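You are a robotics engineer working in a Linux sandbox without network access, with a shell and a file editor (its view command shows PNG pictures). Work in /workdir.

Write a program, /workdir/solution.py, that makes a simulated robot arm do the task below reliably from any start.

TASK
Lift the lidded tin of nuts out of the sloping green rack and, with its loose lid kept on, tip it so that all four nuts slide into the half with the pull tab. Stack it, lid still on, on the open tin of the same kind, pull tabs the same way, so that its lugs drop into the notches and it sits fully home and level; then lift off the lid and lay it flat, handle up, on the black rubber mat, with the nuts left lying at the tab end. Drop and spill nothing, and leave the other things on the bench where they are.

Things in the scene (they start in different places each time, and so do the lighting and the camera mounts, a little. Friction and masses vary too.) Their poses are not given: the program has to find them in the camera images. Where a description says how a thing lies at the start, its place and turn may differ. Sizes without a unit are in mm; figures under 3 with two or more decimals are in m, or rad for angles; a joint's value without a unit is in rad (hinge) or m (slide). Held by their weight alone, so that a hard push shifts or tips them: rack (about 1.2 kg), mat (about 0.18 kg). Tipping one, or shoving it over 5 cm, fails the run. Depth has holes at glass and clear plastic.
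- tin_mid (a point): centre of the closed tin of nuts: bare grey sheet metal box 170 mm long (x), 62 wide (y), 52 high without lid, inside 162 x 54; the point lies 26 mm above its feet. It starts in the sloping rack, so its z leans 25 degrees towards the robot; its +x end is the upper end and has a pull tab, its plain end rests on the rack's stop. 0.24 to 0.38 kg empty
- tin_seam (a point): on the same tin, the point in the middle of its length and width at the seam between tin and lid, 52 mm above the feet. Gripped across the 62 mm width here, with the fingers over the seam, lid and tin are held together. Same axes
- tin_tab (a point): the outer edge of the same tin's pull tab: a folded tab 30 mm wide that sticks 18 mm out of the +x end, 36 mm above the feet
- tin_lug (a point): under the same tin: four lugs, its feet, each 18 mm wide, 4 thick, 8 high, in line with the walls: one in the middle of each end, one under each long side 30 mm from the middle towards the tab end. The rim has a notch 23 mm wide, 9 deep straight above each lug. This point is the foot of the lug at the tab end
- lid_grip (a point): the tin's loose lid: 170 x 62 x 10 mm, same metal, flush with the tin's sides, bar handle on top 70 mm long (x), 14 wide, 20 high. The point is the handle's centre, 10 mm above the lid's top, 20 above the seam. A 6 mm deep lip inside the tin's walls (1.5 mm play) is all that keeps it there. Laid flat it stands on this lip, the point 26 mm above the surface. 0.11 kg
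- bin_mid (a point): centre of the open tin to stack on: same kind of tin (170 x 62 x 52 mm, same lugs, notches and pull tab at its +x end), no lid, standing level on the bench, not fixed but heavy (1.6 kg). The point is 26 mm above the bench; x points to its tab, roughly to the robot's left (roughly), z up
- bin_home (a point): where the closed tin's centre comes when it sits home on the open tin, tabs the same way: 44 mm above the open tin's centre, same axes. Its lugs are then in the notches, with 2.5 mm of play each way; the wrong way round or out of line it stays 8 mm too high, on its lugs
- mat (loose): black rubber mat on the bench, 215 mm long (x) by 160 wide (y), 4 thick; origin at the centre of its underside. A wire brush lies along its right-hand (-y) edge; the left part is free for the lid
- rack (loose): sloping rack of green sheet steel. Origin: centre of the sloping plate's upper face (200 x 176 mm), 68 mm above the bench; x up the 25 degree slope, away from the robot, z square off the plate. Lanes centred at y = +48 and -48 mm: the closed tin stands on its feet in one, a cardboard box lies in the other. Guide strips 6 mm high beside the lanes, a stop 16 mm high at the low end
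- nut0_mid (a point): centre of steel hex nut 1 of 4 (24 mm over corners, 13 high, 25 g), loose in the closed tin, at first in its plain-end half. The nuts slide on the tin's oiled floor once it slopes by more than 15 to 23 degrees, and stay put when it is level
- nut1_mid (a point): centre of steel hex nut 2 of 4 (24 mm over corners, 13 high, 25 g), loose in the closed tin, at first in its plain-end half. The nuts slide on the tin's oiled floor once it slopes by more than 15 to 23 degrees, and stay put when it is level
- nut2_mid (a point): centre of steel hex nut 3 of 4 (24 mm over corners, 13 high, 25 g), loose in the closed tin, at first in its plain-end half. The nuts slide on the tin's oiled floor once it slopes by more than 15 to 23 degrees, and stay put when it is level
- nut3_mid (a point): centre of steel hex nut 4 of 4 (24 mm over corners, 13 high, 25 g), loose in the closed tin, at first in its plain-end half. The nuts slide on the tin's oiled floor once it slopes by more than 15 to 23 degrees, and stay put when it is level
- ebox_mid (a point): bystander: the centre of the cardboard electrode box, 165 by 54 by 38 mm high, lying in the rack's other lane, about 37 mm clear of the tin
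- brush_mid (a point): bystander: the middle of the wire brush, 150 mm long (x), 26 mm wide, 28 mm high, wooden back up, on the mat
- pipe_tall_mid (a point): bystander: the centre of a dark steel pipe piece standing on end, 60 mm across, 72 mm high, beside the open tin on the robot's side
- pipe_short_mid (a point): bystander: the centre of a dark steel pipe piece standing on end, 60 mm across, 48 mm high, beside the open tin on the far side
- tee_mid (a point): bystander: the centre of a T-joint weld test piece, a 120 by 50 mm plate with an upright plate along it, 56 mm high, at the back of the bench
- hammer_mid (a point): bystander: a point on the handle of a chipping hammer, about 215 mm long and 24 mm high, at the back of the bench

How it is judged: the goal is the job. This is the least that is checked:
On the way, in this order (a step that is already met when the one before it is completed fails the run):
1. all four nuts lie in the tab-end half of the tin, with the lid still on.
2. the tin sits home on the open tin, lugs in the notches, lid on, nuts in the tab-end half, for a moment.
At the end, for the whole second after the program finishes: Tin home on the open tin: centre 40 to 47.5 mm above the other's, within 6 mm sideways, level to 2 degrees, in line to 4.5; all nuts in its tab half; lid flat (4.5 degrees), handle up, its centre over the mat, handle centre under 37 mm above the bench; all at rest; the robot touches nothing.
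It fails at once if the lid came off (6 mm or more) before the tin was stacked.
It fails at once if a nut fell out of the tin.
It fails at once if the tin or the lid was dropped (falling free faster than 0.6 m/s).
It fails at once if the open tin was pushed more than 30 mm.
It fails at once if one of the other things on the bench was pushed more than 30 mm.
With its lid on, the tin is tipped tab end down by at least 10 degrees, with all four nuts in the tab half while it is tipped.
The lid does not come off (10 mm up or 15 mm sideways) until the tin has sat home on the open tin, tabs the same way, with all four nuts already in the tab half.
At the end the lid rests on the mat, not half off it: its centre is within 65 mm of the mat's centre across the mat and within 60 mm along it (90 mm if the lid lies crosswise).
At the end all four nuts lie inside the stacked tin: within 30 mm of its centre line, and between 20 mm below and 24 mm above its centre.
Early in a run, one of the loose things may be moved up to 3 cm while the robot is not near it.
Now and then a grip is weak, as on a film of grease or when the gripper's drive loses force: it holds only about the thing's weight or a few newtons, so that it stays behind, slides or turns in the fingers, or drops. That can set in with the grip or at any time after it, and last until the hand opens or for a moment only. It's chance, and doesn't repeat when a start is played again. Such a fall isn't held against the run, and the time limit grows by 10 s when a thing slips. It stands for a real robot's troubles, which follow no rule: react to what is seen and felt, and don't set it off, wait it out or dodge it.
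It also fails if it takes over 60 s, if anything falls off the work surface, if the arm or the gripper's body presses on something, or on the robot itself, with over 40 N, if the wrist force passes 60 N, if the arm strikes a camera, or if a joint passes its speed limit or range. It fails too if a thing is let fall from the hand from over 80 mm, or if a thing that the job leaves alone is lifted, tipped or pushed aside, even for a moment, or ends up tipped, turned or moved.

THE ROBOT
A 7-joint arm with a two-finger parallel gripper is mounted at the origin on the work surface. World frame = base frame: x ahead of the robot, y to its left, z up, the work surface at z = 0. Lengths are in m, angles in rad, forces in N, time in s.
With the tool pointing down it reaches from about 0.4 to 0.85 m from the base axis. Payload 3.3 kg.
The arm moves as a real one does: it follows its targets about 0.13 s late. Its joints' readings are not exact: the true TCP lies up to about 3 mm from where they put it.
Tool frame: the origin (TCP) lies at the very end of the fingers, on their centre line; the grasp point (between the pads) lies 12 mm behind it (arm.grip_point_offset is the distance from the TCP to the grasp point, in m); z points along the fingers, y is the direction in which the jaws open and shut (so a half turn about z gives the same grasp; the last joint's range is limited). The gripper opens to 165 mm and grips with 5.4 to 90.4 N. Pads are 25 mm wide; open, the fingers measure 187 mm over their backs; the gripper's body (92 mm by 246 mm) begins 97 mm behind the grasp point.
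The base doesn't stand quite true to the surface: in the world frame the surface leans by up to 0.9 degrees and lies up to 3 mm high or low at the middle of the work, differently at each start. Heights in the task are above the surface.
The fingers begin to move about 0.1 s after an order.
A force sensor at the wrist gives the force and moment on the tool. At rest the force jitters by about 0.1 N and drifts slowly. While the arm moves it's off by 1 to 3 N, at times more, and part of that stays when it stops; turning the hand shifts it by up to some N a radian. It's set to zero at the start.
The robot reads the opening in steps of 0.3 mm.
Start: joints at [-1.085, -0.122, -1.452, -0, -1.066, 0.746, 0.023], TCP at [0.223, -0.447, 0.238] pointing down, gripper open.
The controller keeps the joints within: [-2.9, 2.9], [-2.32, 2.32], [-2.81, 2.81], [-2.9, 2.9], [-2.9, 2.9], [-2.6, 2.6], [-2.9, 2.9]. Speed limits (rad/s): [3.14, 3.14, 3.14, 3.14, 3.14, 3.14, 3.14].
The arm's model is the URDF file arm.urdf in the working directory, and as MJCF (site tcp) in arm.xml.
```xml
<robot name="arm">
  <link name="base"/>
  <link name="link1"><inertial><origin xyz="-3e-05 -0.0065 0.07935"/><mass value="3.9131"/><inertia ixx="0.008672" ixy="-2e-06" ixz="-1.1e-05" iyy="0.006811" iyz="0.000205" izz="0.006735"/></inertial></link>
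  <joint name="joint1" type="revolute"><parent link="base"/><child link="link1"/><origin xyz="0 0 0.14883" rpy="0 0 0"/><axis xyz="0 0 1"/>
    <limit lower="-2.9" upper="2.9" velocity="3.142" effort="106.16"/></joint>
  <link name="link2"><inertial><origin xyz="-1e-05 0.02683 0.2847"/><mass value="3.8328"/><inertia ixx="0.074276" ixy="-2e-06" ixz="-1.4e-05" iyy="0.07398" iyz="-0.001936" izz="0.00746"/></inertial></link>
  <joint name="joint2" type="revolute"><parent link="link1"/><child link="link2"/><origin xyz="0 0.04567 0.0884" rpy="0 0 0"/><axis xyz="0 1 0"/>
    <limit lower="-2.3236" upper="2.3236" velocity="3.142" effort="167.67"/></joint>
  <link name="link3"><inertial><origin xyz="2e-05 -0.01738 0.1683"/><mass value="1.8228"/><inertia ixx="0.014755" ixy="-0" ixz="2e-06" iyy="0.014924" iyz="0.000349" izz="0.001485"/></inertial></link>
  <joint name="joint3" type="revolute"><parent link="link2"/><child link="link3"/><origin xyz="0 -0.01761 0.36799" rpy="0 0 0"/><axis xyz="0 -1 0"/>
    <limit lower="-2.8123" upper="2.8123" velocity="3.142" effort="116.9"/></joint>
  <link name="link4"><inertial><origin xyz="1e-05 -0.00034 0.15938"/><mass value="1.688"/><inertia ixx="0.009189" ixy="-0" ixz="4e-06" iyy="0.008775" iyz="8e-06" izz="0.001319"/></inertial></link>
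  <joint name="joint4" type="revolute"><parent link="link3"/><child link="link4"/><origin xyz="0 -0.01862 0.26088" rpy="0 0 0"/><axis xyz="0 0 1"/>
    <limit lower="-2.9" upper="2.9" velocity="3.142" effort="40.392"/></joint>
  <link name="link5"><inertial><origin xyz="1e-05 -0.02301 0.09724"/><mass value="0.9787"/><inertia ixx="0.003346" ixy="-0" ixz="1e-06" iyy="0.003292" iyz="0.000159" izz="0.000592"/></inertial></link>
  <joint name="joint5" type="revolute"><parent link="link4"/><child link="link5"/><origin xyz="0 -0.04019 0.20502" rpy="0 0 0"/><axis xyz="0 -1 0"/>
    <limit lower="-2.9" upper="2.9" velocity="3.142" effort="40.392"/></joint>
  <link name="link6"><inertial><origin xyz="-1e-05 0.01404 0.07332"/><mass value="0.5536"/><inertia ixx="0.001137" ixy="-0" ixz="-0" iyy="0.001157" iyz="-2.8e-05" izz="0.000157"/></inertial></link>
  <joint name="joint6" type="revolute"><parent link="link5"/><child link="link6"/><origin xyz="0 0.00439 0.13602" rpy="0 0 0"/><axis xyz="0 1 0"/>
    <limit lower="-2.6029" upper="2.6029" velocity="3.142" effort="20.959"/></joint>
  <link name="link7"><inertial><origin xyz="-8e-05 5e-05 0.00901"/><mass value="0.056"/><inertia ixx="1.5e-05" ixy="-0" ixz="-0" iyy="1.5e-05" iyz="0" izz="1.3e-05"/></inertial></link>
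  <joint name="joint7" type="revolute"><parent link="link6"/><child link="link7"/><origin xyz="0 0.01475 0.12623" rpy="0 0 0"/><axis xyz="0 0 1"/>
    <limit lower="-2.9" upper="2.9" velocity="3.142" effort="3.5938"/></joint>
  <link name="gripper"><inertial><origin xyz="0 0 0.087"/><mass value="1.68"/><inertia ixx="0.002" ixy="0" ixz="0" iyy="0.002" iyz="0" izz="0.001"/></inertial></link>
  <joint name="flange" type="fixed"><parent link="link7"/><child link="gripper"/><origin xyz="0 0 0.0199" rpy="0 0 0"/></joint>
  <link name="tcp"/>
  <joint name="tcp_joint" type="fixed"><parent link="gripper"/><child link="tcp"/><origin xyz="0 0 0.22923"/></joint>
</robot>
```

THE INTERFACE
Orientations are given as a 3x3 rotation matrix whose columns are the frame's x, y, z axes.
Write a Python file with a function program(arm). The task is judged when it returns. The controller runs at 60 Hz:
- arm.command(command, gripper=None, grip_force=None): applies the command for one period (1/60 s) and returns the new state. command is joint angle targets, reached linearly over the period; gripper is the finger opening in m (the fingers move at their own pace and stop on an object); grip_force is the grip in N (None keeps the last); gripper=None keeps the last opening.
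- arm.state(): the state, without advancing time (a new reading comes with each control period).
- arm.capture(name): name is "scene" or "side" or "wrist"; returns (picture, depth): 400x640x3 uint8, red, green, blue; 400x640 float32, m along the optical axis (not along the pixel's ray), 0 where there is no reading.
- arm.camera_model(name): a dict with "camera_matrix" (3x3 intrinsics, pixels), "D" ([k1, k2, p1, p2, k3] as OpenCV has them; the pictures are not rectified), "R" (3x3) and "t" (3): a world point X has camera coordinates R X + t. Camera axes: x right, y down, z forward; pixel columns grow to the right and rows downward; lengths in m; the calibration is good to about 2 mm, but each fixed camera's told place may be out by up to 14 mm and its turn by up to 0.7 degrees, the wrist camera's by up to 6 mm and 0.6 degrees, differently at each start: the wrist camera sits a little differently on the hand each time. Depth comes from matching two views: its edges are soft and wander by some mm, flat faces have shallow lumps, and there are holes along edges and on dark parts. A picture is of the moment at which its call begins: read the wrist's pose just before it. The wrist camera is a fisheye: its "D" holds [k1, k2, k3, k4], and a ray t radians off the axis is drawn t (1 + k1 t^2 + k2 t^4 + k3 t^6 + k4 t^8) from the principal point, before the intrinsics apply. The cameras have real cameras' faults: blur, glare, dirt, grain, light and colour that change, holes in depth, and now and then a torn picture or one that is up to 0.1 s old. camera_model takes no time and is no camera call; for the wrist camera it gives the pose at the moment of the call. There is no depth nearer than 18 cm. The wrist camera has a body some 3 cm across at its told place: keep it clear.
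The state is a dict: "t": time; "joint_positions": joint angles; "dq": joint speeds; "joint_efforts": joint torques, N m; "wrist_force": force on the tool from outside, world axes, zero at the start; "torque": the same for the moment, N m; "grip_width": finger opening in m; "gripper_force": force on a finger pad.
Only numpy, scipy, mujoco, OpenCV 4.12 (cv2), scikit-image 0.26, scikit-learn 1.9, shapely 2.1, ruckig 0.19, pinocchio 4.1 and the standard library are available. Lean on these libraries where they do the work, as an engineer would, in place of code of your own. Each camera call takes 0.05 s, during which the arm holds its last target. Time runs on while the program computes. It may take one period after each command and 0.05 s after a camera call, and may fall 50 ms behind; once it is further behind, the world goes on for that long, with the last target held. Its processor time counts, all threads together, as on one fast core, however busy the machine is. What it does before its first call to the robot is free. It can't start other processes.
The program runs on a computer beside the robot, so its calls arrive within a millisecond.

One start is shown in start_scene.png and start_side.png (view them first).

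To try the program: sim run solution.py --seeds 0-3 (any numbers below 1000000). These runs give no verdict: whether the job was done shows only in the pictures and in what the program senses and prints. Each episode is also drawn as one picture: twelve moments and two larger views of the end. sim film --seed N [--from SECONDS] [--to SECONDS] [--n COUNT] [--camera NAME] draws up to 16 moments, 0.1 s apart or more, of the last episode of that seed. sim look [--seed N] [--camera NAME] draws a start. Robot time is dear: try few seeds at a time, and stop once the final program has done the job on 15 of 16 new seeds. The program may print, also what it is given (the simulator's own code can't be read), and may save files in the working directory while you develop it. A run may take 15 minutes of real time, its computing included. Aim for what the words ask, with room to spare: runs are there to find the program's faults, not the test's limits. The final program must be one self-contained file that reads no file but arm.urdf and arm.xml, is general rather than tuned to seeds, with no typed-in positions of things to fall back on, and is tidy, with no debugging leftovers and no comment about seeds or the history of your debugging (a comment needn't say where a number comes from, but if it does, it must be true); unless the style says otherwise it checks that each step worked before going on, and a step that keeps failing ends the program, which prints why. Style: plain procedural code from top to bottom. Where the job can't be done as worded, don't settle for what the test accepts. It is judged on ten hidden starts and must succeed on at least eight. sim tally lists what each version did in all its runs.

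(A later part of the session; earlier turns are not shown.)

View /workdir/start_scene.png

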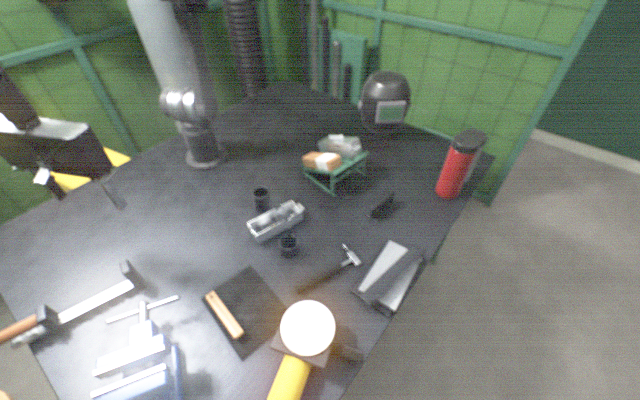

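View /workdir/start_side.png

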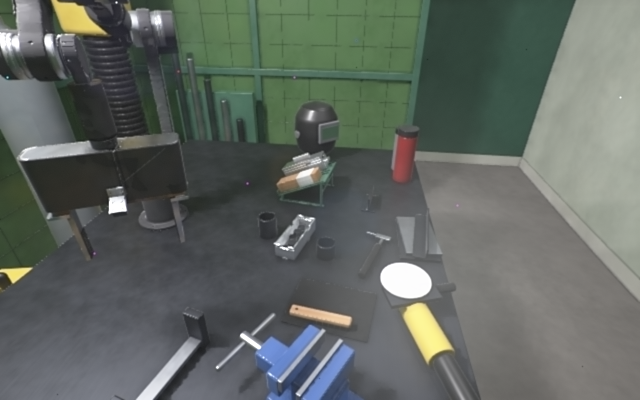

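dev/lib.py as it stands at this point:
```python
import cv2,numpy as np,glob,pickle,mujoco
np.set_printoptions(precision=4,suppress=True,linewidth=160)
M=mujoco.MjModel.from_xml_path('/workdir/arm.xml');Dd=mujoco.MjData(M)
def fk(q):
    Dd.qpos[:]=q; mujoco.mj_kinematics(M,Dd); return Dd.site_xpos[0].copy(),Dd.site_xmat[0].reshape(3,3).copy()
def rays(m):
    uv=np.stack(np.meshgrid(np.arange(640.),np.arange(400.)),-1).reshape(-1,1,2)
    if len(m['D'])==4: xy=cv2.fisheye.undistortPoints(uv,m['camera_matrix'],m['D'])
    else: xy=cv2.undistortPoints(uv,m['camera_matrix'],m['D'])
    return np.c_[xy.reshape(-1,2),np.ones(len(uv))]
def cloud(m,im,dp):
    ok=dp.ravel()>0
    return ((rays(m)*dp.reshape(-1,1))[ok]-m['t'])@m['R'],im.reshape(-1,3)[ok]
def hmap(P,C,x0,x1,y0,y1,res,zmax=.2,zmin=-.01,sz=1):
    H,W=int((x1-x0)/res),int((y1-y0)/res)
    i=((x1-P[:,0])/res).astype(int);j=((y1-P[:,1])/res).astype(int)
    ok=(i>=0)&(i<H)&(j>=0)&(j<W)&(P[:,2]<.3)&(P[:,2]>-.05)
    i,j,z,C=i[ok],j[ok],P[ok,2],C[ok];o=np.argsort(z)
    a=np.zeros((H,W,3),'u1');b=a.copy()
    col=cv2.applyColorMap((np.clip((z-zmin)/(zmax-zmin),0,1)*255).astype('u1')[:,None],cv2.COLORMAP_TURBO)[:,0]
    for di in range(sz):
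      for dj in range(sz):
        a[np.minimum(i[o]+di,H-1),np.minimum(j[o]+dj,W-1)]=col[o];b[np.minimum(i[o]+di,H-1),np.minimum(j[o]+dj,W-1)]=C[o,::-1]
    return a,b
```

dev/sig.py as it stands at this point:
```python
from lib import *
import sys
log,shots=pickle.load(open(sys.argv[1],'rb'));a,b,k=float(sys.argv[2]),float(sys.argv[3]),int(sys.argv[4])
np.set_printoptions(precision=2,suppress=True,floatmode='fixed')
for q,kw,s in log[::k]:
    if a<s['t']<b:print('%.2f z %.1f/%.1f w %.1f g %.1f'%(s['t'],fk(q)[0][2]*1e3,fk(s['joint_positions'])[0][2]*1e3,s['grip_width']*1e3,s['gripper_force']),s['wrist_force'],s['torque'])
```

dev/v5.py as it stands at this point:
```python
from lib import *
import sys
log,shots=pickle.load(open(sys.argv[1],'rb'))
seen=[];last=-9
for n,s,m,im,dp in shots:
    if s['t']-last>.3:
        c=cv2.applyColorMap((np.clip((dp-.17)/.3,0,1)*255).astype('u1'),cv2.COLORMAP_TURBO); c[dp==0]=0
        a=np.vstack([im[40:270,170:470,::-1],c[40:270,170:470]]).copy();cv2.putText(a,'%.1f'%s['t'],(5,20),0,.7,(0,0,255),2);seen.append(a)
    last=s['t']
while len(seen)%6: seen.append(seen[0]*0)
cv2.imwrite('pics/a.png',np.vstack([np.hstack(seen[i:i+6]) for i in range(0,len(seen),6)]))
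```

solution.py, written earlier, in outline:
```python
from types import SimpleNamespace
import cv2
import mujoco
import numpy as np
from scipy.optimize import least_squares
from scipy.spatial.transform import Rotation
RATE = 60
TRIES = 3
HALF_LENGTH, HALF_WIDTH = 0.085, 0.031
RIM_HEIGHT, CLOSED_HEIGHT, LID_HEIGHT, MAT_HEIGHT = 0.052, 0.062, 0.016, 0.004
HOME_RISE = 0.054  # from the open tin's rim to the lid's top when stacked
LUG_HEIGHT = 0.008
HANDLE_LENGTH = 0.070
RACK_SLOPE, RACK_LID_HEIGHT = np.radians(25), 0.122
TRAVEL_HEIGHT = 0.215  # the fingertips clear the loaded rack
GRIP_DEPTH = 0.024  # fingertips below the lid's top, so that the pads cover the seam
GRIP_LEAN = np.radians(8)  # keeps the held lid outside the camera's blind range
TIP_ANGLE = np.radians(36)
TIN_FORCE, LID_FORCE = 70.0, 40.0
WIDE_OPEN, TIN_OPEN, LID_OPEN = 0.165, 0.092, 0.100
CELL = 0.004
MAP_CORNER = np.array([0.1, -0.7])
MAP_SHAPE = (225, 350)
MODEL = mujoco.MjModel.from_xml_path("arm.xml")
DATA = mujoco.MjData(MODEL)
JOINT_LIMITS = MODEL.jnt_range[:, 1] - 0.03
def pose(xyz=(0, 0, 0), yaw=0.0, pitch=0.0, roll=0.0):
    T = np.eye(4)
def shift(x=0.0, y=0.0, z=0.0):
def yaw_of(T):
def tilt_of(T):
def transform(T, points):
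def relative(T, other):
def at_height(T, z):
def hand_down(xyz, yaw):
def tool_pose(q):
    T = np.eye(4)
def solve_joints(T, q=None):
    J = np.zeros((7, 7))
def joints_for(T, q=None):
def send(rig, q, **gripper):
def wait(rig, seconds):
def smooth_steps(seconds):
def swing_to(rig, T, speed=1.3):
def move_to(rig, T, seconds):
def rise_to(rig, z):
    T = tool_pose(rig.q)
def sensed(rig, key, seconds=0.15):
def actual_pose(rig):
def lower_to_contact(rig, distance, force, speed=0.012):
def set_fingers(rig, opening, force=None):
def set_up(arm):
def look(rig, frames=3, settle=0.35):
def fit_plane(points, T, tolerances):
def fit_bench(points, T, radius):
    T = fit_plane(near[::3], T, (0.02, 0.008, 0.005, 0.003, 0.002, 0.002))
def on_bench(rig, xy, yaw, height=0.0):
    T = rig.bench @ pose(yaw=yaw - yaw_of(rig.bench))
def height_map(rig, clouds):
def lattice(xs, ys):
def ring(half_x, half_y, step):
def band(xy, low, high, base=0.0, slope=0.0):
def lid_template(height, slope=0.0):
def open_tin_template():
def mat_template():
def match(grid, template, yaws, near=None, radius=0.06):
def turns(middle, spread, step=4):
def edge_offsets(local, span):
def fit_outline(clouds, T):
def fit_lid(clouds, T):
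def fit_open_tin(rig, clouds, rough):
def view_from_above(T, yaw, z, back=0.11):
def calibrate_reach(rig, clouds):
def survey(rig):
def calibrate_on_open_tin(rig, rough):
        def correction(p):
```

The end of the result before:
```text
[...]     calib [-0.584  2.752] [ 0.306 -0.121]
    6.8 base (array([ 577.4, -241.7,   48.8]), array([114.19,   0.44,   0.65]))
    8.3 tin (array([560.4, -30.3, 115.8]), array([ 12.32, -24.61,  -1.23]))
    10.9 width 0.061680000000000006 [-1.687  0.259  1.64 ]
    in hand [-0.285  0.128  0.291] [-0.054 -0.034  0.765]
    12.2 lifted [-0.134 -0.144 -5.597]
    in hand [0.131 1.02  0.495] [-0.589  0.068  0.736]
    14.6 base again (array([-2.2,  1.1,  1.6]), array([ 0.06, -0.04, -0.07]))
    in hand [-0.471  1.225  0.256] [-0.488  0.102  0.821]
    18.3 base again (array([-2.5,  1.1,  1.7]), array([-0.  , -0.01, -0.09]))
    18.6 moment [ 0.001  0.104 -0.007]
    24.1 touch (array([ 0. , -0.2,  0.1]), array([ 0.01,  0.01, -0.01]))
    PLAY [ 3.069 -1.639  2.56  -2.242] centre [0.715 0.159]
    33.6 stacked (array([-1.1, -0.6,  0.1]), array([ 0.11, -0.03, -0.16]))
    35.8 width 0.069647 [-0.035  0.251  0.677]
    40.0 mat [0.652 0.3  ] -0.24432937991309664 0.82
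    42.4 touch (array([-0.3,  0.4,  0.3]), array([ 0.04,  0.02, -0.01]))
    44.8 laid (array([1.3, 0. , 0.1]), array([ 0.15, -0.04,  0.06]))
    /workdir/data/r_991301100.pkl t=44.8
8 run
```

```bash
cd /workdir; python3 - <<'E'
import sys;sys.path.insert(0,'dev')
from lib import *
log,shots=pickle.load(open('data/r_877505510.pkl','rb'))
F=np.array([np.linalg.norm(s['wrist_force']) for q,k,s in log]);print([round(log[i][2]['t'],2) for i in np.flatnonzero(F>12)])
E
python3 dev/sig.py data/r_877505510.pkl 39.6 41.2 3; echo; python3 dev/sig.py data/r_978600616.pkl 41 42.4 3; python3 dev/v5.py data/r_988404199.pkl
```

View /workdir/pics/a.png

```text
[40.98, 40.99, 41.01, 41.02, 41.04, 41.06, 41.08, 41.09, 41.11, 41.12, 41.14, 41.16, 41.17, 41.19, 41.21, 41.23, 41.24, 41.26, 41.27, 41.29, 41.31, 41.33, 41.34, 41.36, 41.38, 41.39, 41.41, 41.42, 41.44]
39.64 z 29.9/30.6 w 69.9 g 17.1 [-0.15 -0.80 -1.30] [ 0.01 -0.00 -0.01]
39.69 z 29.9/30.5 w 69.9 g 17.1 [-0.24 -0.63 -1.21] [-0.00 -0.01 -0.02]
39.74 z 29.7/30.3 w 69.9 g 17.1 [-0.38 -0.72 -1.26] [ 0.02 -0.01 -0.02]
39.79 z 29.1/30.2 w 69.9 g 17.1 [-0.34 -0.56 -0.92] [ 0.01  0.01 -0.02]
39.84 z 28.5/29.9 w 69.9 g 17.1 [-0.54 -0.52 -1.21] [ 0.01 -0.01 -0.01]
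39.89 z 27.9/29.3 w 69.9 g 17.1 [-0.33 -0.49 -1.31] [ 0.02 -0.01 -0.00]
39.94 z 27.3/28.8 w 69.9 g 17.1 [-0.83 -0.22 -1.04] [-0.00  0.00 -0.00]
39.99 z 26.7/28.1 w 69.9 g 17.1 [-0.65 -0.44 -1.11] [-0.00 -0.00 -0.01]
40.04 z 26.1/27.5 w 69.9 g 17.1 [-1.14 -0.81 -1.05] [-0.00 -0.01 -0.01]
40.09 z 25.5/26.9 w 69.9 g 17.1 [-0.59 -0.55 -1.16] [-0.00 -0.01 -0.01]
40.14 z 24.9/26.3 w 69.9 g 17.1 [-0.22 -1.02 -1.22] [ 0.01 -0.01 -0.02]
40.19 z 24.3/25.7 w 69.9 g 17.1 [-0.22 -0.90 -1.06] [ 0.01 -0.01 -0.01]
40.24 z 23.7/25.1 w 69.9 g 17.1 [-0.27 -0.66 -0.91] [-0.00 -0.03 -0.00]
40.29 z 23.1/24.5 w 69.9 g 17.1 [-0.25 -0.55 -1.13] [ 0.00 -0.03 -0.00]
40.34 z 22.5/23.9 w 69.9 g 17.1 [-0.26 -0.58 -1.27] [ 0.02 -0.02 -0.01]
40.39 z 21.9/23.3 w 69.9 g 17.1 [ 0.23 -0.53 -1.36] [-0.01 -0.00  0.00]
40.44 z 21.3/22.7 w 69.9 g 17.1 [-0.34 -0.09 -1.01] [ 0.00 -0.00 -0.01]
40.49 z 20.7/22.1 w 69.9 g 17.1 [-0.67 -0.50 -1.27] [ 0.00 -0.01 -0.00]
40.54 z 20.1/21.7 w 69.9 g 17.1 [-0.68 -0.27  1.25] [ 0.02 -0.00 -0.01]
40.59 z 19.5/21.4 w 69.9 g 17.1 [-0.78 -0.35  1.38] [ 0.02  0.09 -0.01]
40.64 z 18.9/20.8 w 69.9 g 17.1 [-0.97  0.02  1.58] [ 0.03  0.08 -0.01]
40.69 z 18.3/20.2 w 69.9 g 17.1 [-0.94  0.09  1.53] [ 0.02  0.09 -0.01]
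40.74 z 17.7/19.5 w 69.9 g 17.1 [-0.90 -0.38  1.91] [ 0.02  0.09 -0.00]
40.79 z 17.7/19.3 w 69.9 g 18.7 [-3.27 -0.17  9.36] [-0.02  0.40  0.01]
40.84 z 19.4/19.3 w 69.9 g 17.5 [-3.51 -0.41  9.40] [-0.05  0.39 -0.01]
40.89 z 19.4/19.3 w 69.9 g 17.1 [-3.47 -0.33  9.20] [-0.05  0.37 -0.01]
40.94 z 19.4/19.4 w 70.9 g 4.0 [-0.86 -0.29  7.45] [0.01 0.20 0.00]
40.99 z 19.4/19.4 w 78.9 g 10.9 [-10.59   1.90  22.29] [0.41 1.76 0.02]
41.04 z 19.4/19.7 w 90.0 g 13.6 [-17.10   1.57  27.57] [0.50 2.43 0.04]
41.09 z 19.4/19.8 w 96.4 g 11.7 [-12.01   1.08  23.12] [0.30 1.79 0.01]
41.14 z 19.4/19.8 w 98.7 g 11.7 [-13.13   0.86  23.54] [0.27 1.90 0.02]
41.19 z 19.4/19.8 w 99.5 g 12.1 [-13.94   0.89  24.39] [0.32 2.00 0.00]

41.01 z 39.1/56.3 w 69.6 g 40.0 [ 1.91 -0.64 -2.76] [-0.02  0.01 -0.00]
41.06 z 36.1/49.1 w 69.6 g 40.0 [ 0.53 -1.40 -2.68] [-0.04  0.01  0.02]
41.11 z 34.6/43.6 w 69.6 g 40.0 [ 0.11 -1.05 -1.77] [-0.02  0.01  0.01]
41.16 z 34.1/39.9 w 69.6 g 40.0 [ 0.19 -1.24 -1.81] [-0.02  0.01  0.01]
41.21 z 34.0/37.5 w 69.6 g 40.0 [ 0.12 -0.81 -1.30] [-0.04  0.00 -0.00]
41.26 z 34.0/36.2 w 69.6 g 40.0 [ 0.15 -0.78 -0.85] [-0.02  0.00  0.01]
41.31 z 34.0/35.7 w 69.6 g 40.0 [ 0.09 -0.76 -0.77] [-0.01  0.01  0.01]
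41.36 z 34.0/35.4 w 69.6 g 40.0 [-0.29 -0.58 -1.09] [-0.02  0.01 -0.01]
41.41 z 34.0/35.2 w 69.6 g 40.0 [-0.13 -0.55 -0.95] [-0.01 -0.01  0.02]
41.46 z 34.0/35.0 w 69.6 g 40.0 [ 0.04 -0.70 -0.90] [ 0.00 -0.01 -0.01]
41.51 z 34.0/34.8 w 69.6 g 40.0 [-0.18 -0.47 -1.03] [-0.02  0.01  0.01]
41.56 z 34.0/34.6 w 69.6 g 40.0 [-0.58 -0.76 -0.91] [-0.01  0.01  0.01]
41.61 z 33.4/34.5 w 69.6 g 40.0 [-0.53 -0.50 -0.83] [-0.02  0.02  0.00]
41.66 z 32.8/34.3 w 69.6 g 40.0 [-0.63 -0.33 -0.78] [-0.01 -0.00 -0.00]
41.71 z 32.2/33.8 w 69.6 g 40.0 [ 0.10 -0.54 -1.09] [-0.01 -0.00 -0.00]
41.76 z 31.6/33.2 w 69.6 g 40.0 [ 0.24 -0.79 -1.30] [-0.02 -0.00 -0.00]
41.81 z 31.0/32.5 w 69.6 g 40.0 [ 0.61 -0.83 -1.41] [-0.01 -0.00 -0.00]
41.86 z 30.4/31.9 w 69.6 g 40.0 [ 0.38 -0.83 -1.34] [-0.00  0.00  0.01]
41.91 z 29.8/31.3 w 69.6 g 40.0 [-0.08 -0.80 -1.42] [-0.02 -0.01  0.00]
41.96 z 29.2/31.0 w 69.6 g 40.0 [-0.69 -0.48  1.72] [0.11 0.07 0.02]
42.01 z 28.6/31.0 w 69.6 g 40.0 [-0.14 -1.39  3.50] [-0.11 -0.13  0.01]
42.06 z 31.0/30.9 w 69.6 g 40.0 [-0.52 -1.39  4.80] [-0.02 -0.10 -0.01]
42.11 z 31.0/30.9 w 69.6 g 40.0 [-0.39 -1.64  5.15] [-0.10 -0.15  0.00]
42.16 z 31.0/30.9 w 69.6 g 40.0 [-0.34 -1.53  4.92] [-0.06 -0.13  0.01]
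42.21 z 31.0/30.5 w 75.3 g 0.0 [ 0.13 -1.04 -1.32] [-0.02 -0.02  0.01]
42.26 z 31.0/30.4 w 86.1 g 0.0 [ 0.03 -0.84  0.22] [-0.02 -0.01  0.00]
42.31 z 31.0/30.3 w 95.1 g 0.0 [ 0.10 -1.13 -0.62] [-0.04 -0.01  0.01]
42.36 z 31.0/30.3 w 98.2 g 0.0 [-0.16 -1.17 -0.22] [-0.02 -0.00  0.01]
```

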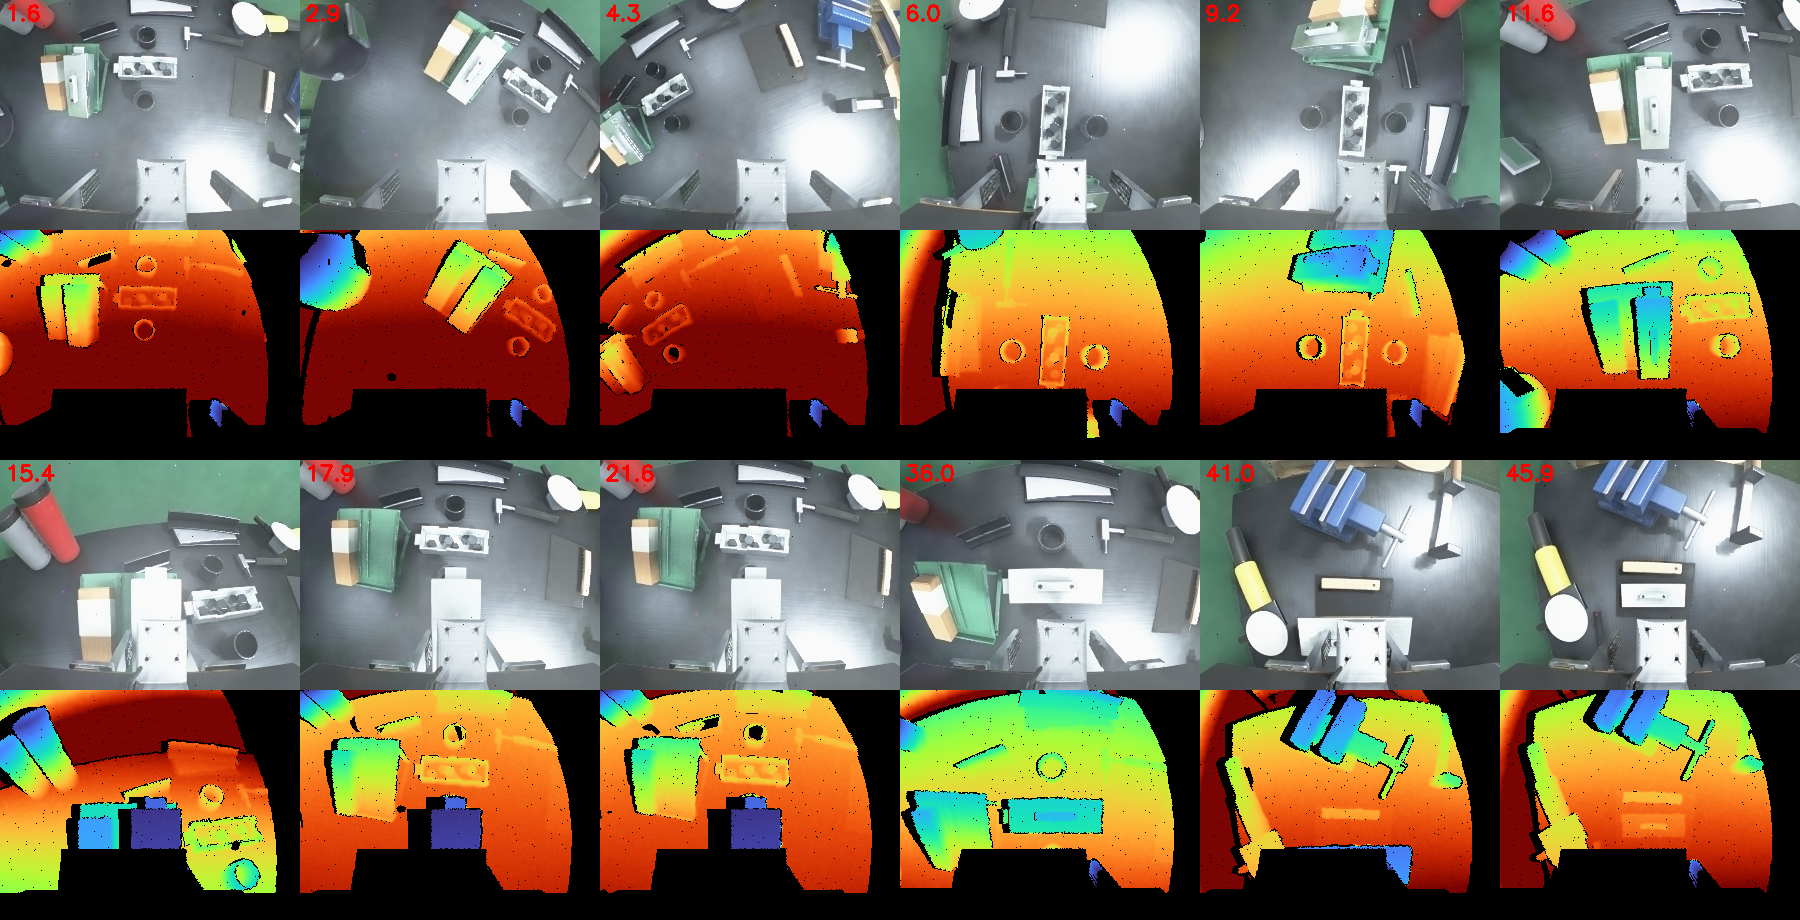

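```bash
cd /workdir; cat > dev/gf.py <<'E'
from lib import *
import sys
for f in sys.argv[1:]:
    log,shots=pickle.load(open(f,'rb'));last=None;o=[]
    for q,k,s in log:
        g=s['gripper_force']
        if last is None or abs(g-last)>.8: o.append('%.2f:%.1f(w%.1f)'%(s['t'],g,s['grip_width']*1e3));last=g
    print(f,' '.join(o))
E
python3 dev/gf.py data/r_*; python3 dev/sig.py data/r_978600616.pkl 35.3 41 8; python3 dev/v5.py data/r_978600616.pkl
```

View /workdir/pics/a.png

```text
data/r_690787155.pkl 0.02:0.0(w165.3) 10.68:1.5(w63.2) 10.70:70.0(w61.7) 23.83:0.0(w62.7) 28.73:40.0(w69.6) 34.63:0.0(w70.7)
data/r_694940211.pkl 0.02:0.0(w165.3) 11.08:4.8(w63.2) 11.10:70.0(w61.7) 25.16:0.0(w62.7) 30.04:40.1(w69.6) 36.96:0.0(w70.7)
data/r_866225791.pkl 0.02:0.0(w165.3) 10.83:70.0(w61.7) 28.73:0.0(w62.7) 33.61:40.1(w69.6) 39.33:0.0(w70.7)
data/r_866319714.pkl 0.02:0.0(w165.3) 10.68:1.3(w63.2) 10.70:70.0(w61.7) 29.12:0.0(w62.7) 33.99:1.5(w71.2) 34.01:40.0(w69.6) 39.69:0.0(w70.7)
data/r_871952817.pkl 0.02:0.0(w165.3) 11.25:1.1(w63.2) 11.27:69.9(w61.7) 11.47:60.4(w61.7) 11.48:50.9(w61.7) 11.50:46.7(w61.9) 11.52:44.8(w61.9) 11.53:43.9(w61.9) 11.60:43.1(w61.9) 11.85:70.1(w61.7) 30.86:0.0(w62.7) 35.71:3.2(w71.2) 35.73:40.0(w69.6) 41.59:0.0(w70.7)
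data/r_877505510.pkl 0.02:0.0(w165.3) 11.25:2.0(w63.2) 11.27:70.0(w61.7) 30.11:0.0(w62.7) 35.01:40.0(w69.6) 35.17:25.9(w69.9) 35.19:20.9(w69.9) 35.21:18.9(w69.9) 35.23:17.9(w69.9) 35.29:17.1(w69.9) 40.76:22.1(w69.9) 40.77:17.8(w69.9) 40.79:18.7(w69.9) 40.83:17.8(w69.9) 40.94:4.0(w70.9) 40.96:5.8(w73.0) 40.98:7.8(w75.6) 40.99:10.9(w78.9) 41.01:13.7(w82.5) 41.06:12.8(w93.0) 41.09:11.7(w96.4) 41.21:12.6(w99.5) 41.41:11.3(w99.7) 41.42:10.1(w99.7) 41.44:8.0(w100.0) 41.46:5.1(w100.0) 41.48:1.3(w100.0) 41.49:0.0(w100.0)
data/r_978025334.pkl 0.02:0.0(w165.3) 11.00:1.1(w63.2) 11.02:70.0(w61.7) 29.73:0.0(w62.7) 34.60:40.0(w69.6) 40.48:0.0(w70.7)
data/r_978600616.pkl 0.02:0.0(w165.3) 11.09:70.0(w61.7) 11.29:56.4(w61.7) 11.31:43.6(w61.9) 11.32:38.5(w61.9) 11.34:36.2(w61.9) 11.36:35.1(w61.9) 11.41:34.2(w61.9) 11.71:70.0(w61.7) 30.88:0.0(w62.7) 35.76:2.8(w71.2) 35.77:40.0(w69.6) 38.49:29.9(w69.9) 38.51:16.9(w69.9) 38.52:10.5(w69.9) 38.54:8.2(w69.9) 38.56:7.3(w69.9) 38.59:40.0(w69.6) 42.17:0.0(w70.7)
data/r_988404199.pkl 0.02:0.0(w165.3) 14.07:4.2(w67.6) 14.08:0.4(w63.2) 14.10:69.9(w61.7) 33.18:0.0(w62.7) 38.08:40.0(w69.6) 43.73:0.0(w70.7)
data/r_991301100.pkl 0.02:0.0(w165.3) 10.60:5.3(w63.2) 10.62:70.0(w61.7) 30.68:0.0(w62.7) 35.57:40.0(w69.6) 42.53:0.0(w70.7)
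35.34 z 105.4/105.5 w 100.0 g 0.0 [-1.18  0.21  0.13] [-0.03  0.04 -0.02]
35.48 z 105.4/105.4 w 100.0 g 0.0 [-1.18  0.22  0.21] [-0.02  0.04 -0.02]
35.61 z 105.4/105.3 w 100.0 g 0.0 [-1.25  0.31  0.35] [-0.01  0.04 -0.01]
35.74 z 105.4/105.3 w 75.6 g 0.0 [-1.51  0.28  0.17] [-0.03  0.05  0.00]
35.88 z 105.4/105.2 w 69.6 g 40.0 [-1.10  0.51  1.04] [ 0.02  0.05 -0.01]
36.01 z 105.4/105.3 w 69.6 g 40.0 [-1.10  0.42  0.71] [ 0.04  0.02 -0.02]
36.14 z 106.1/105.3 w 69.6 g 40.0 [-1.24  0.41  0.80] [0.03 0.05 0.00]
36.27 z 111.3/105.2 w 69.6 g 40.0 [-1.14  0.28 -0.50] [ 0.02  0.04 -0.02]
36.41 z 119.4/109.6 w 69.6 g 40.0 [-1.09  0.83 -1.75] [-0.00  0.04 -0.04]
36.54 z 124.7/117.5 w 69.6 g 40.0 [-0.61  0.17 -1.16] [-0.01  0.03 -0.01]
36.67 z 125.5/123.3 w 69.6 g 40.0 [-1.20  0.60 -1.12] [-0.01  0.04 -0.03]
36.81 z 135.3/125.7 w 69.6 g 40.0 [-1.77  0.47 -2.39] [-0.01  0.05 -0.02]
36.94 z 163.7/138.8 w 69.6 g 40.0 [-0.63  2.16 -3.01] [ 0.00  0.05 -0.00]
37.08 z 196.2/169.3 w 69.6 g 40.0 [ 0.25 -1.84 -0.59] [-0.01  0.02 -0.01]
37.21 z 213.5/200.7 w 69.6 g 40.0 [-0.91  0.05  1.59] [ 0.01  0.05 -0.01]
37.34 z 215.0/216.0 w 69.6 g 40.0 [-0.56  0.96  1.38] [-0.00  0.04 -0.00]
37.48 z 215.0/216.3 w 69.6 g 40.0 [-1.62  0.55 -1.58] [-0.01  0.07 -0.01]
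37.61 z 215.1/215.2 w 69.6 g 40.0 [-1.65 -0.87 -1.26] [-0.06  0.06 -0.01]
37.74 z 215.2/215.1 w 69.6 g 40.0 [-0.17  0.67  0.13] [-0.12  0.08 -0.01]
37.88 z 215.3/214.6 w 69.6 g 40.0 [-1.90 -2.47  0.39] [-0.17  0.05  0.00]
38.01 z 215.5/214.6 w 69.6 g 40.0 [-0.97 -1.43  0.86] [-0.16  0.04 -0.01]
38.14 z 215.7/214.8 w 69.6 g 40.0 [-0.58 -0.60 -0.80] [-0.13 -0.02 -0.01]
38.27 z 215.8/214.9 w 69.6 g 40.0 [-0.38  0.18  0.56] [-0.09 -0.04  0.01]
38.41 z 215.9/215.1 w 69.6 g 40.0 [1.93 0.52 0.80] [-0.01 -0.09 -0.02]
38.54 z 215.8/215.2 w 69.9 g 8.2 [ 1.96  2.50 -0.09] [ 0.02 -0.09 -0.01]
38.67 z 215.7/215.2 w 69.6 g 40.0 [ 2.66 -0.68  1.26] [ 0.04 -0.06  0.01]
38.81 z 215.5/215.2 w 69.6 g 40.0 [ 0.84  0.12 -0.71] [ 0.10 -0.03 -0.00]
38.94 z 215.4/215.1 w 69.6 g 40.0 [-2.10  1.46 -2.51] [0.12 0.01 0.00]
39.08 z 215.2/215.0 w 69.6 g 40.0 [ 0.47  1.28 -1.38] [ 0.13  0.05 -0.01]
39.21 z 215.1/214.8 w 69.6 g 40.0 [-0.10  1.19  0.14] [ 0.10  0.08 -0.00]
39.34 z 215.0/214.8 w 69.6 g 40.0 [-0.85  0.77 -0.19] [ 0.08  0.08 -0.01]
39.48 z 215.0/214.8 w 69.6 g 40.0 [-0.82 -0.01 -1.08] [0.07 0.05 0.00]
39.61 z 215.0/214.7 w 69.6 g 40.0 [-0.21 -0.50 -1.04] [0.02 0.02 0.01]
39.74 z 215.0/214.8 w 69.6 g 40.0 [-0.03 -0.80 -0.55] [-0.00 -0.01 -0.00]
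39.88 z 215.0/215.0 w 69.6 g 40.0 [-0.28 -0.64 -1.02] [-0.01 -0.01  0.01]
40.11 z 213.6/215.0 w 69.6 g 40.0 [ 0.06 -0.75 -0.61] [ 0.01 -0.01  0.00]
40.24 z 203.3/212.1 w 69.6 g 40.0 [ 0.02 -0.45  0.54] [-0.01  0.01  0.00]
40.38 z 180.7/200.3 w 69.6 g 40.0 [ 0.95 -2.55  0.35] [ 0.01 -0.03  0.00]
40.51 z 147.8/176.6 w 69.6 g 40.0 [ 0.53 -1.85 -0.95] [-0.00 -0.00  0.01]
40.64 z 110.4/143.6 w 69.6 g 40.0 [-2.07 -1.06 -0.61] [-0.01 -0.00  0.02]
40.77 z 75.8/107.3 w 69.6 g 40.0 [-0.26 -0.37 -2.07] [-0.04  0.02  0.01]
40.91 z 50.2/75.4 w 69.6 g 40.0 [ 0.83 -0.99 -4.12] [-0.00 -0.01  0.01]
```

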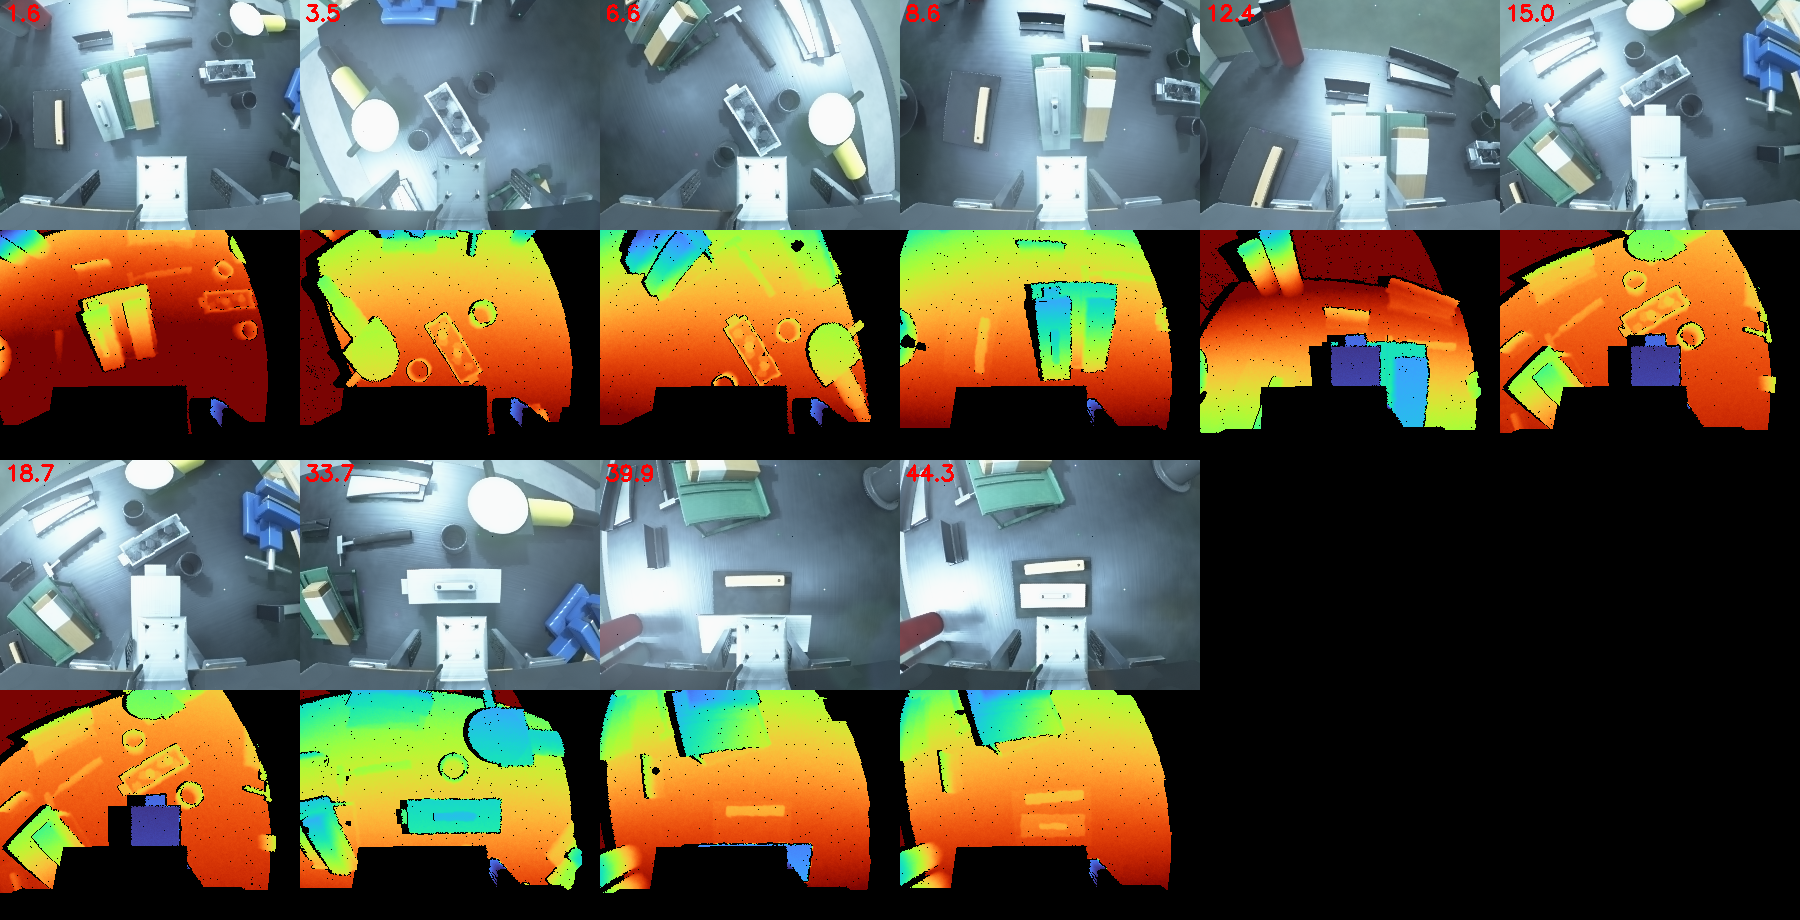

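```bash
cd /workdir; cat > dev/k1.py <<'E'
import sys;sys.path.insert(0,'/workdir')
from lib import *
import solution as S
from solution import *
S.JOINT_LIMITS=S.JOINT_LIMITS+1
for lean in (8,14,20):
  grasp = shift(z=-GRIP_DEPTH + 0.012) @ pose(pitch=-np.radians(lean)) @ hand_down((0, 0, -0.012), 0)
  for xy in ((.53,-.30),(.47,-.33),(.64,-.27),(.45,.33),(.7,0)):
    print(lean,xy,[np.degrees(solve_joints(pose((*xy,.106),np.radians(y))@grasp)[[3,6]]).round() for y in (40,125,135,140)])
grasp = shift(z=-GRIP_DEPTH + 0.012) @ pose(pitch=-GRIP_LEAN) @ hand_down((0, 0, -0.012), 0)
for xy in ((.40,-.22),(.42,.0),(.43,.15),(.42,.3),(.6,.25)):
    for y in (-30,0,30):
        print(xy,y,solve_joints(pose((*xy,.12),np.radians(y),-RACK_SLOPE)@shift(z=.06)@grasp).round(2))
E
python3 dev/k1.py; for s in $(seq 100 117); do sim look --seed $s --camera side >/dev/null; done; python3 - <<'E'
import cv2,numpy as np
ims=[cv2.imread(f'/workdir/pics/look_{s}.png')[110:350,170:490] for s in range(100,118)]
cv2.imwrite('/workdir/pics/a.png',np.vstack([np.hstack(ims[i:i+6]) for i in (0,6,12)]))
E
```

View /workdir/pics/a.png

```text
8 (0.53, -0.3) [array([  8., -75.]), array([   3., -156.]), array([   2., -165.]), array([   1., -170.])]
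8 (0.47, -0.33) [array([  8., -81.]), array([   3., -161.]), array([   1., -170.]), array([   1., -175.])]
8 (0.64, -0.27) [array([  7., -68.]), array([   4., -149.]), array([   3., -159.]), array([   2., -163.])]
8 (0.45, 0.33) [array([ 0., -3.]), array([  8., -95.]), array([   8., -105.]), array([   8., -109.])]
8 (0.7, 0) [array([  6., -43.]), array([   6., -128.]), array([   5., -138.]), array([   5., -142.])]
14 (0.53, -0.3) [array([ 14., -81.]), array([   5., -157.]), array([   3., -166.]), array([   2., -170.])]
14 (0.47, -0.33) [array([ 14., -87.]), array([   4., -162.]), array([   2., -171.]), array([   1., -175.])]
14 (0.64, -0.27) [array([ 13., -72.]), array([   7., -151.]), array([   5., -160.]), array([   4., -164.])]
14 (0.45, 0.33) [array([ 1., -3.]), array([  14., -100.]), array([  13., -109.]), array([  13., -114.])]
14 (0.7, 0) [array([ 10., -48.]), array([  11., -130.]), array([   9., -139.]), array([   8., -144.])]
20 (0.53, -0.3) [array([ 20., -86.]), array([   7., -158.]), array([   5., -166.]), array([   3., -170.])]
20 (0.47, -0.33) [array([ 20., -92.]), array([   6., -163.]), array([   3., -171.]), array([   2., -175.])]
20 (0.64, -0.27) [array([ 20., -78.]), array([   9., -151.]), array([   7., -160.]), array([   5., -164.])]
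20 (0.45, 0.33) [array([ 1., -4.]), array([  19., -105.]), array([  18., -114.]), array([  18., -118.])]
20 (0.7, 0) [array([ 16., -53.]), array([  15., -132.]), array([  13., -140.]), array([  11., -144.])]
(0.4, -0.22) -30 [-0.4  -0.97 -2.28 -0.07 -1.09  0.17  0.13]
(0.4, -0.22) 0 [-1.06 -0.76 -2.17  0.5  -1.14  0.29 -1.05]
(0.4, -0.22) 30 [-1.15 -0.39 -1.95  0.57 -1.12  0.52 -1.65]
(0.42, 0.0) -30 [ 0.75 -0.82 -2.23 -0.55 -1.29  0.26  1.23]
(0.42, 0.0) 0 [ 0.09 -1.07 -2.29 -0.05 -1.23  0.11  0.09]
(0.42, 0.0) 30 [-0.67 -0.82 -2.19  0.53 -1.29  0.26 -1.14]
(0.43, 0.15) -30 [ 1.03 -0.51 -2.08 -0.58 -1.12  0.44  1.56]
(0.43, 0.15) 0 [ 0.86 -0.87 -2.26 -0.43 -1.14  0.23  0.86]
(0.43, 0.15) 30 [ 0.1  -0.94 -2.25  0.24 -1.11  0.19 -0.43]
(0.42, 0.3) -30 [ 1.2  -0.19 -1.85 -0.57 -0.95  0.63  1.75]
(0.42, 0.3) 0 [ 1.16 -0.55 -2.12 -0.54 -0.93  0.42  1.22]
(0.42, 0.3) 30 [ 0.78 -0.8  -2.24 -0.15 -0.87  0.27  0.28]
(0.6, 0.25) -30 [ 0.81 -0.06 -1.77 -0.58 -0.6   0.72  1.45]
(0.6, 0.25) 0 [ 0.65 -0.34 -2.03 -0.4  -0.47  0.55  0.79]
(0.6, 0.25) 30 [ 0.34 -0.42 -2.07  0.12 -0.43  0.5  -0.23]
[ WARN:0@0.019] global loadsave.cpp:275 findDecoder imread_('/workdir/pics/look_100.png'): can't open/read file: check file path/integrity
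Traceback (most recent call last):
  File "<stdin>", line 2, in <module>
TypeError: 'NoneType' object is not subscriptable
```

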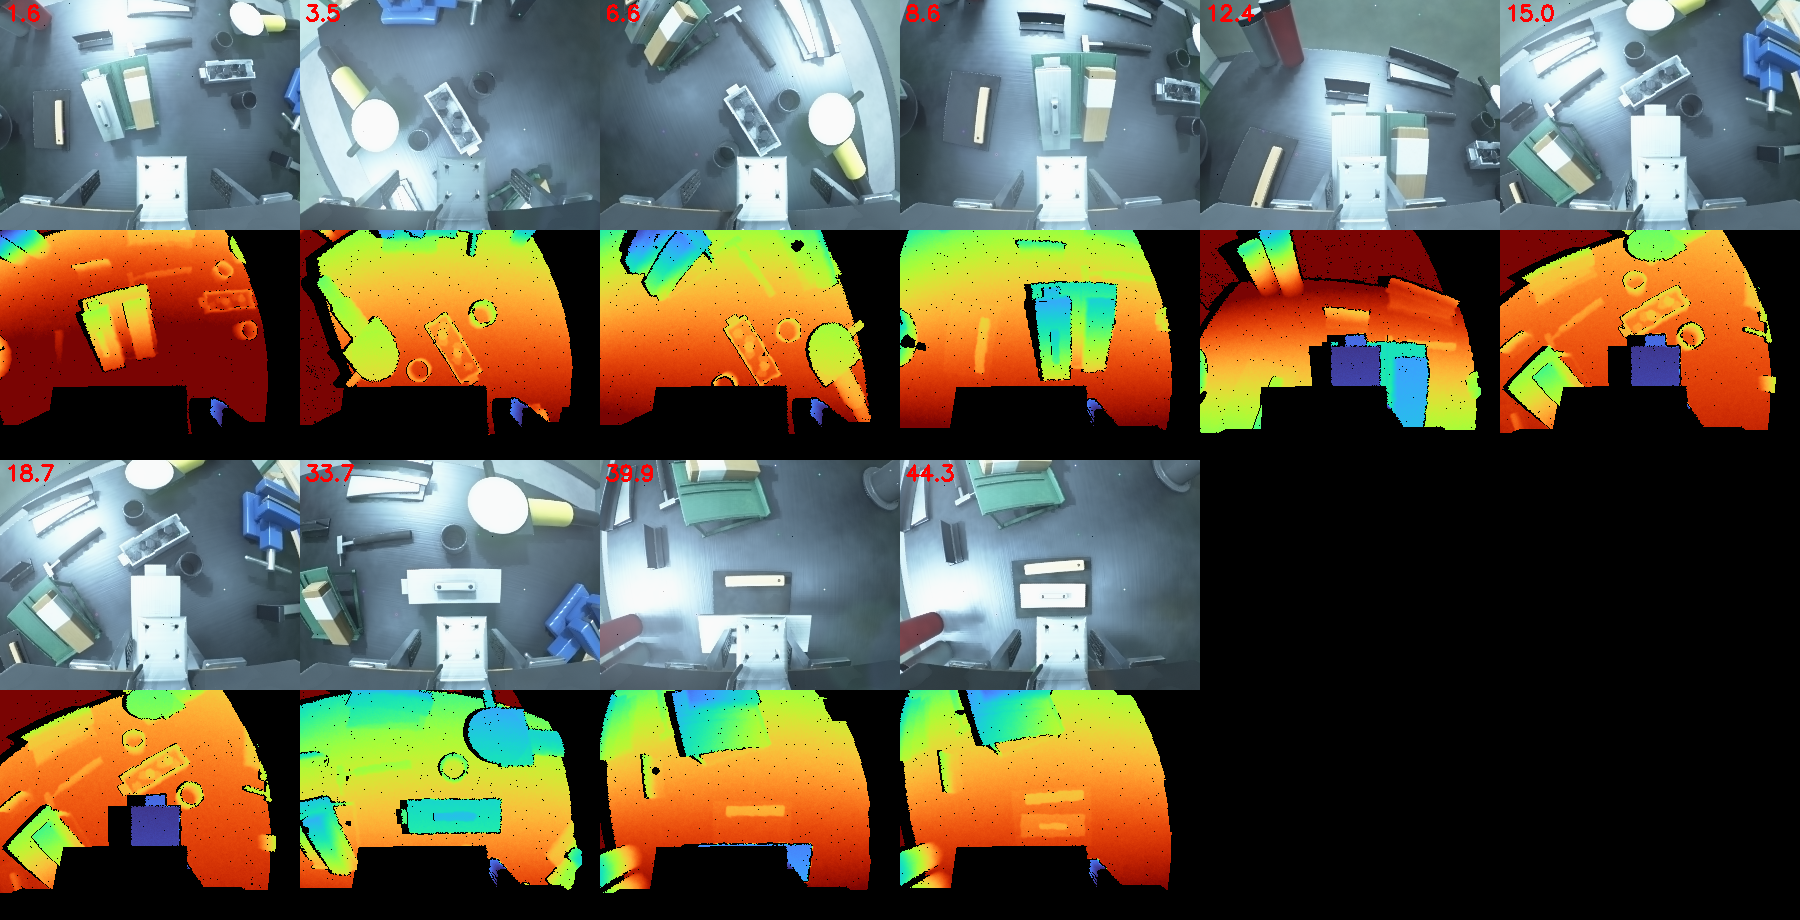

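```bash
cd /workdir; python3 - <<'E'
import cv2,numpy as np,glob
fs=sorted(glob.glob('/workdir/pics/look_*.png'),key=lambda f:int(f.split('_')[-1][:-4]))[-18:]
ims=[cv2.imread(f)[110:350,170:490] for f in fs]
cv2.imwrite('/workdir/pics/a.png',np.vstack([np.hstack(ims[i:i+6]) for i in (0,6,12)]))
E
```

View /workdir/pics/a.png

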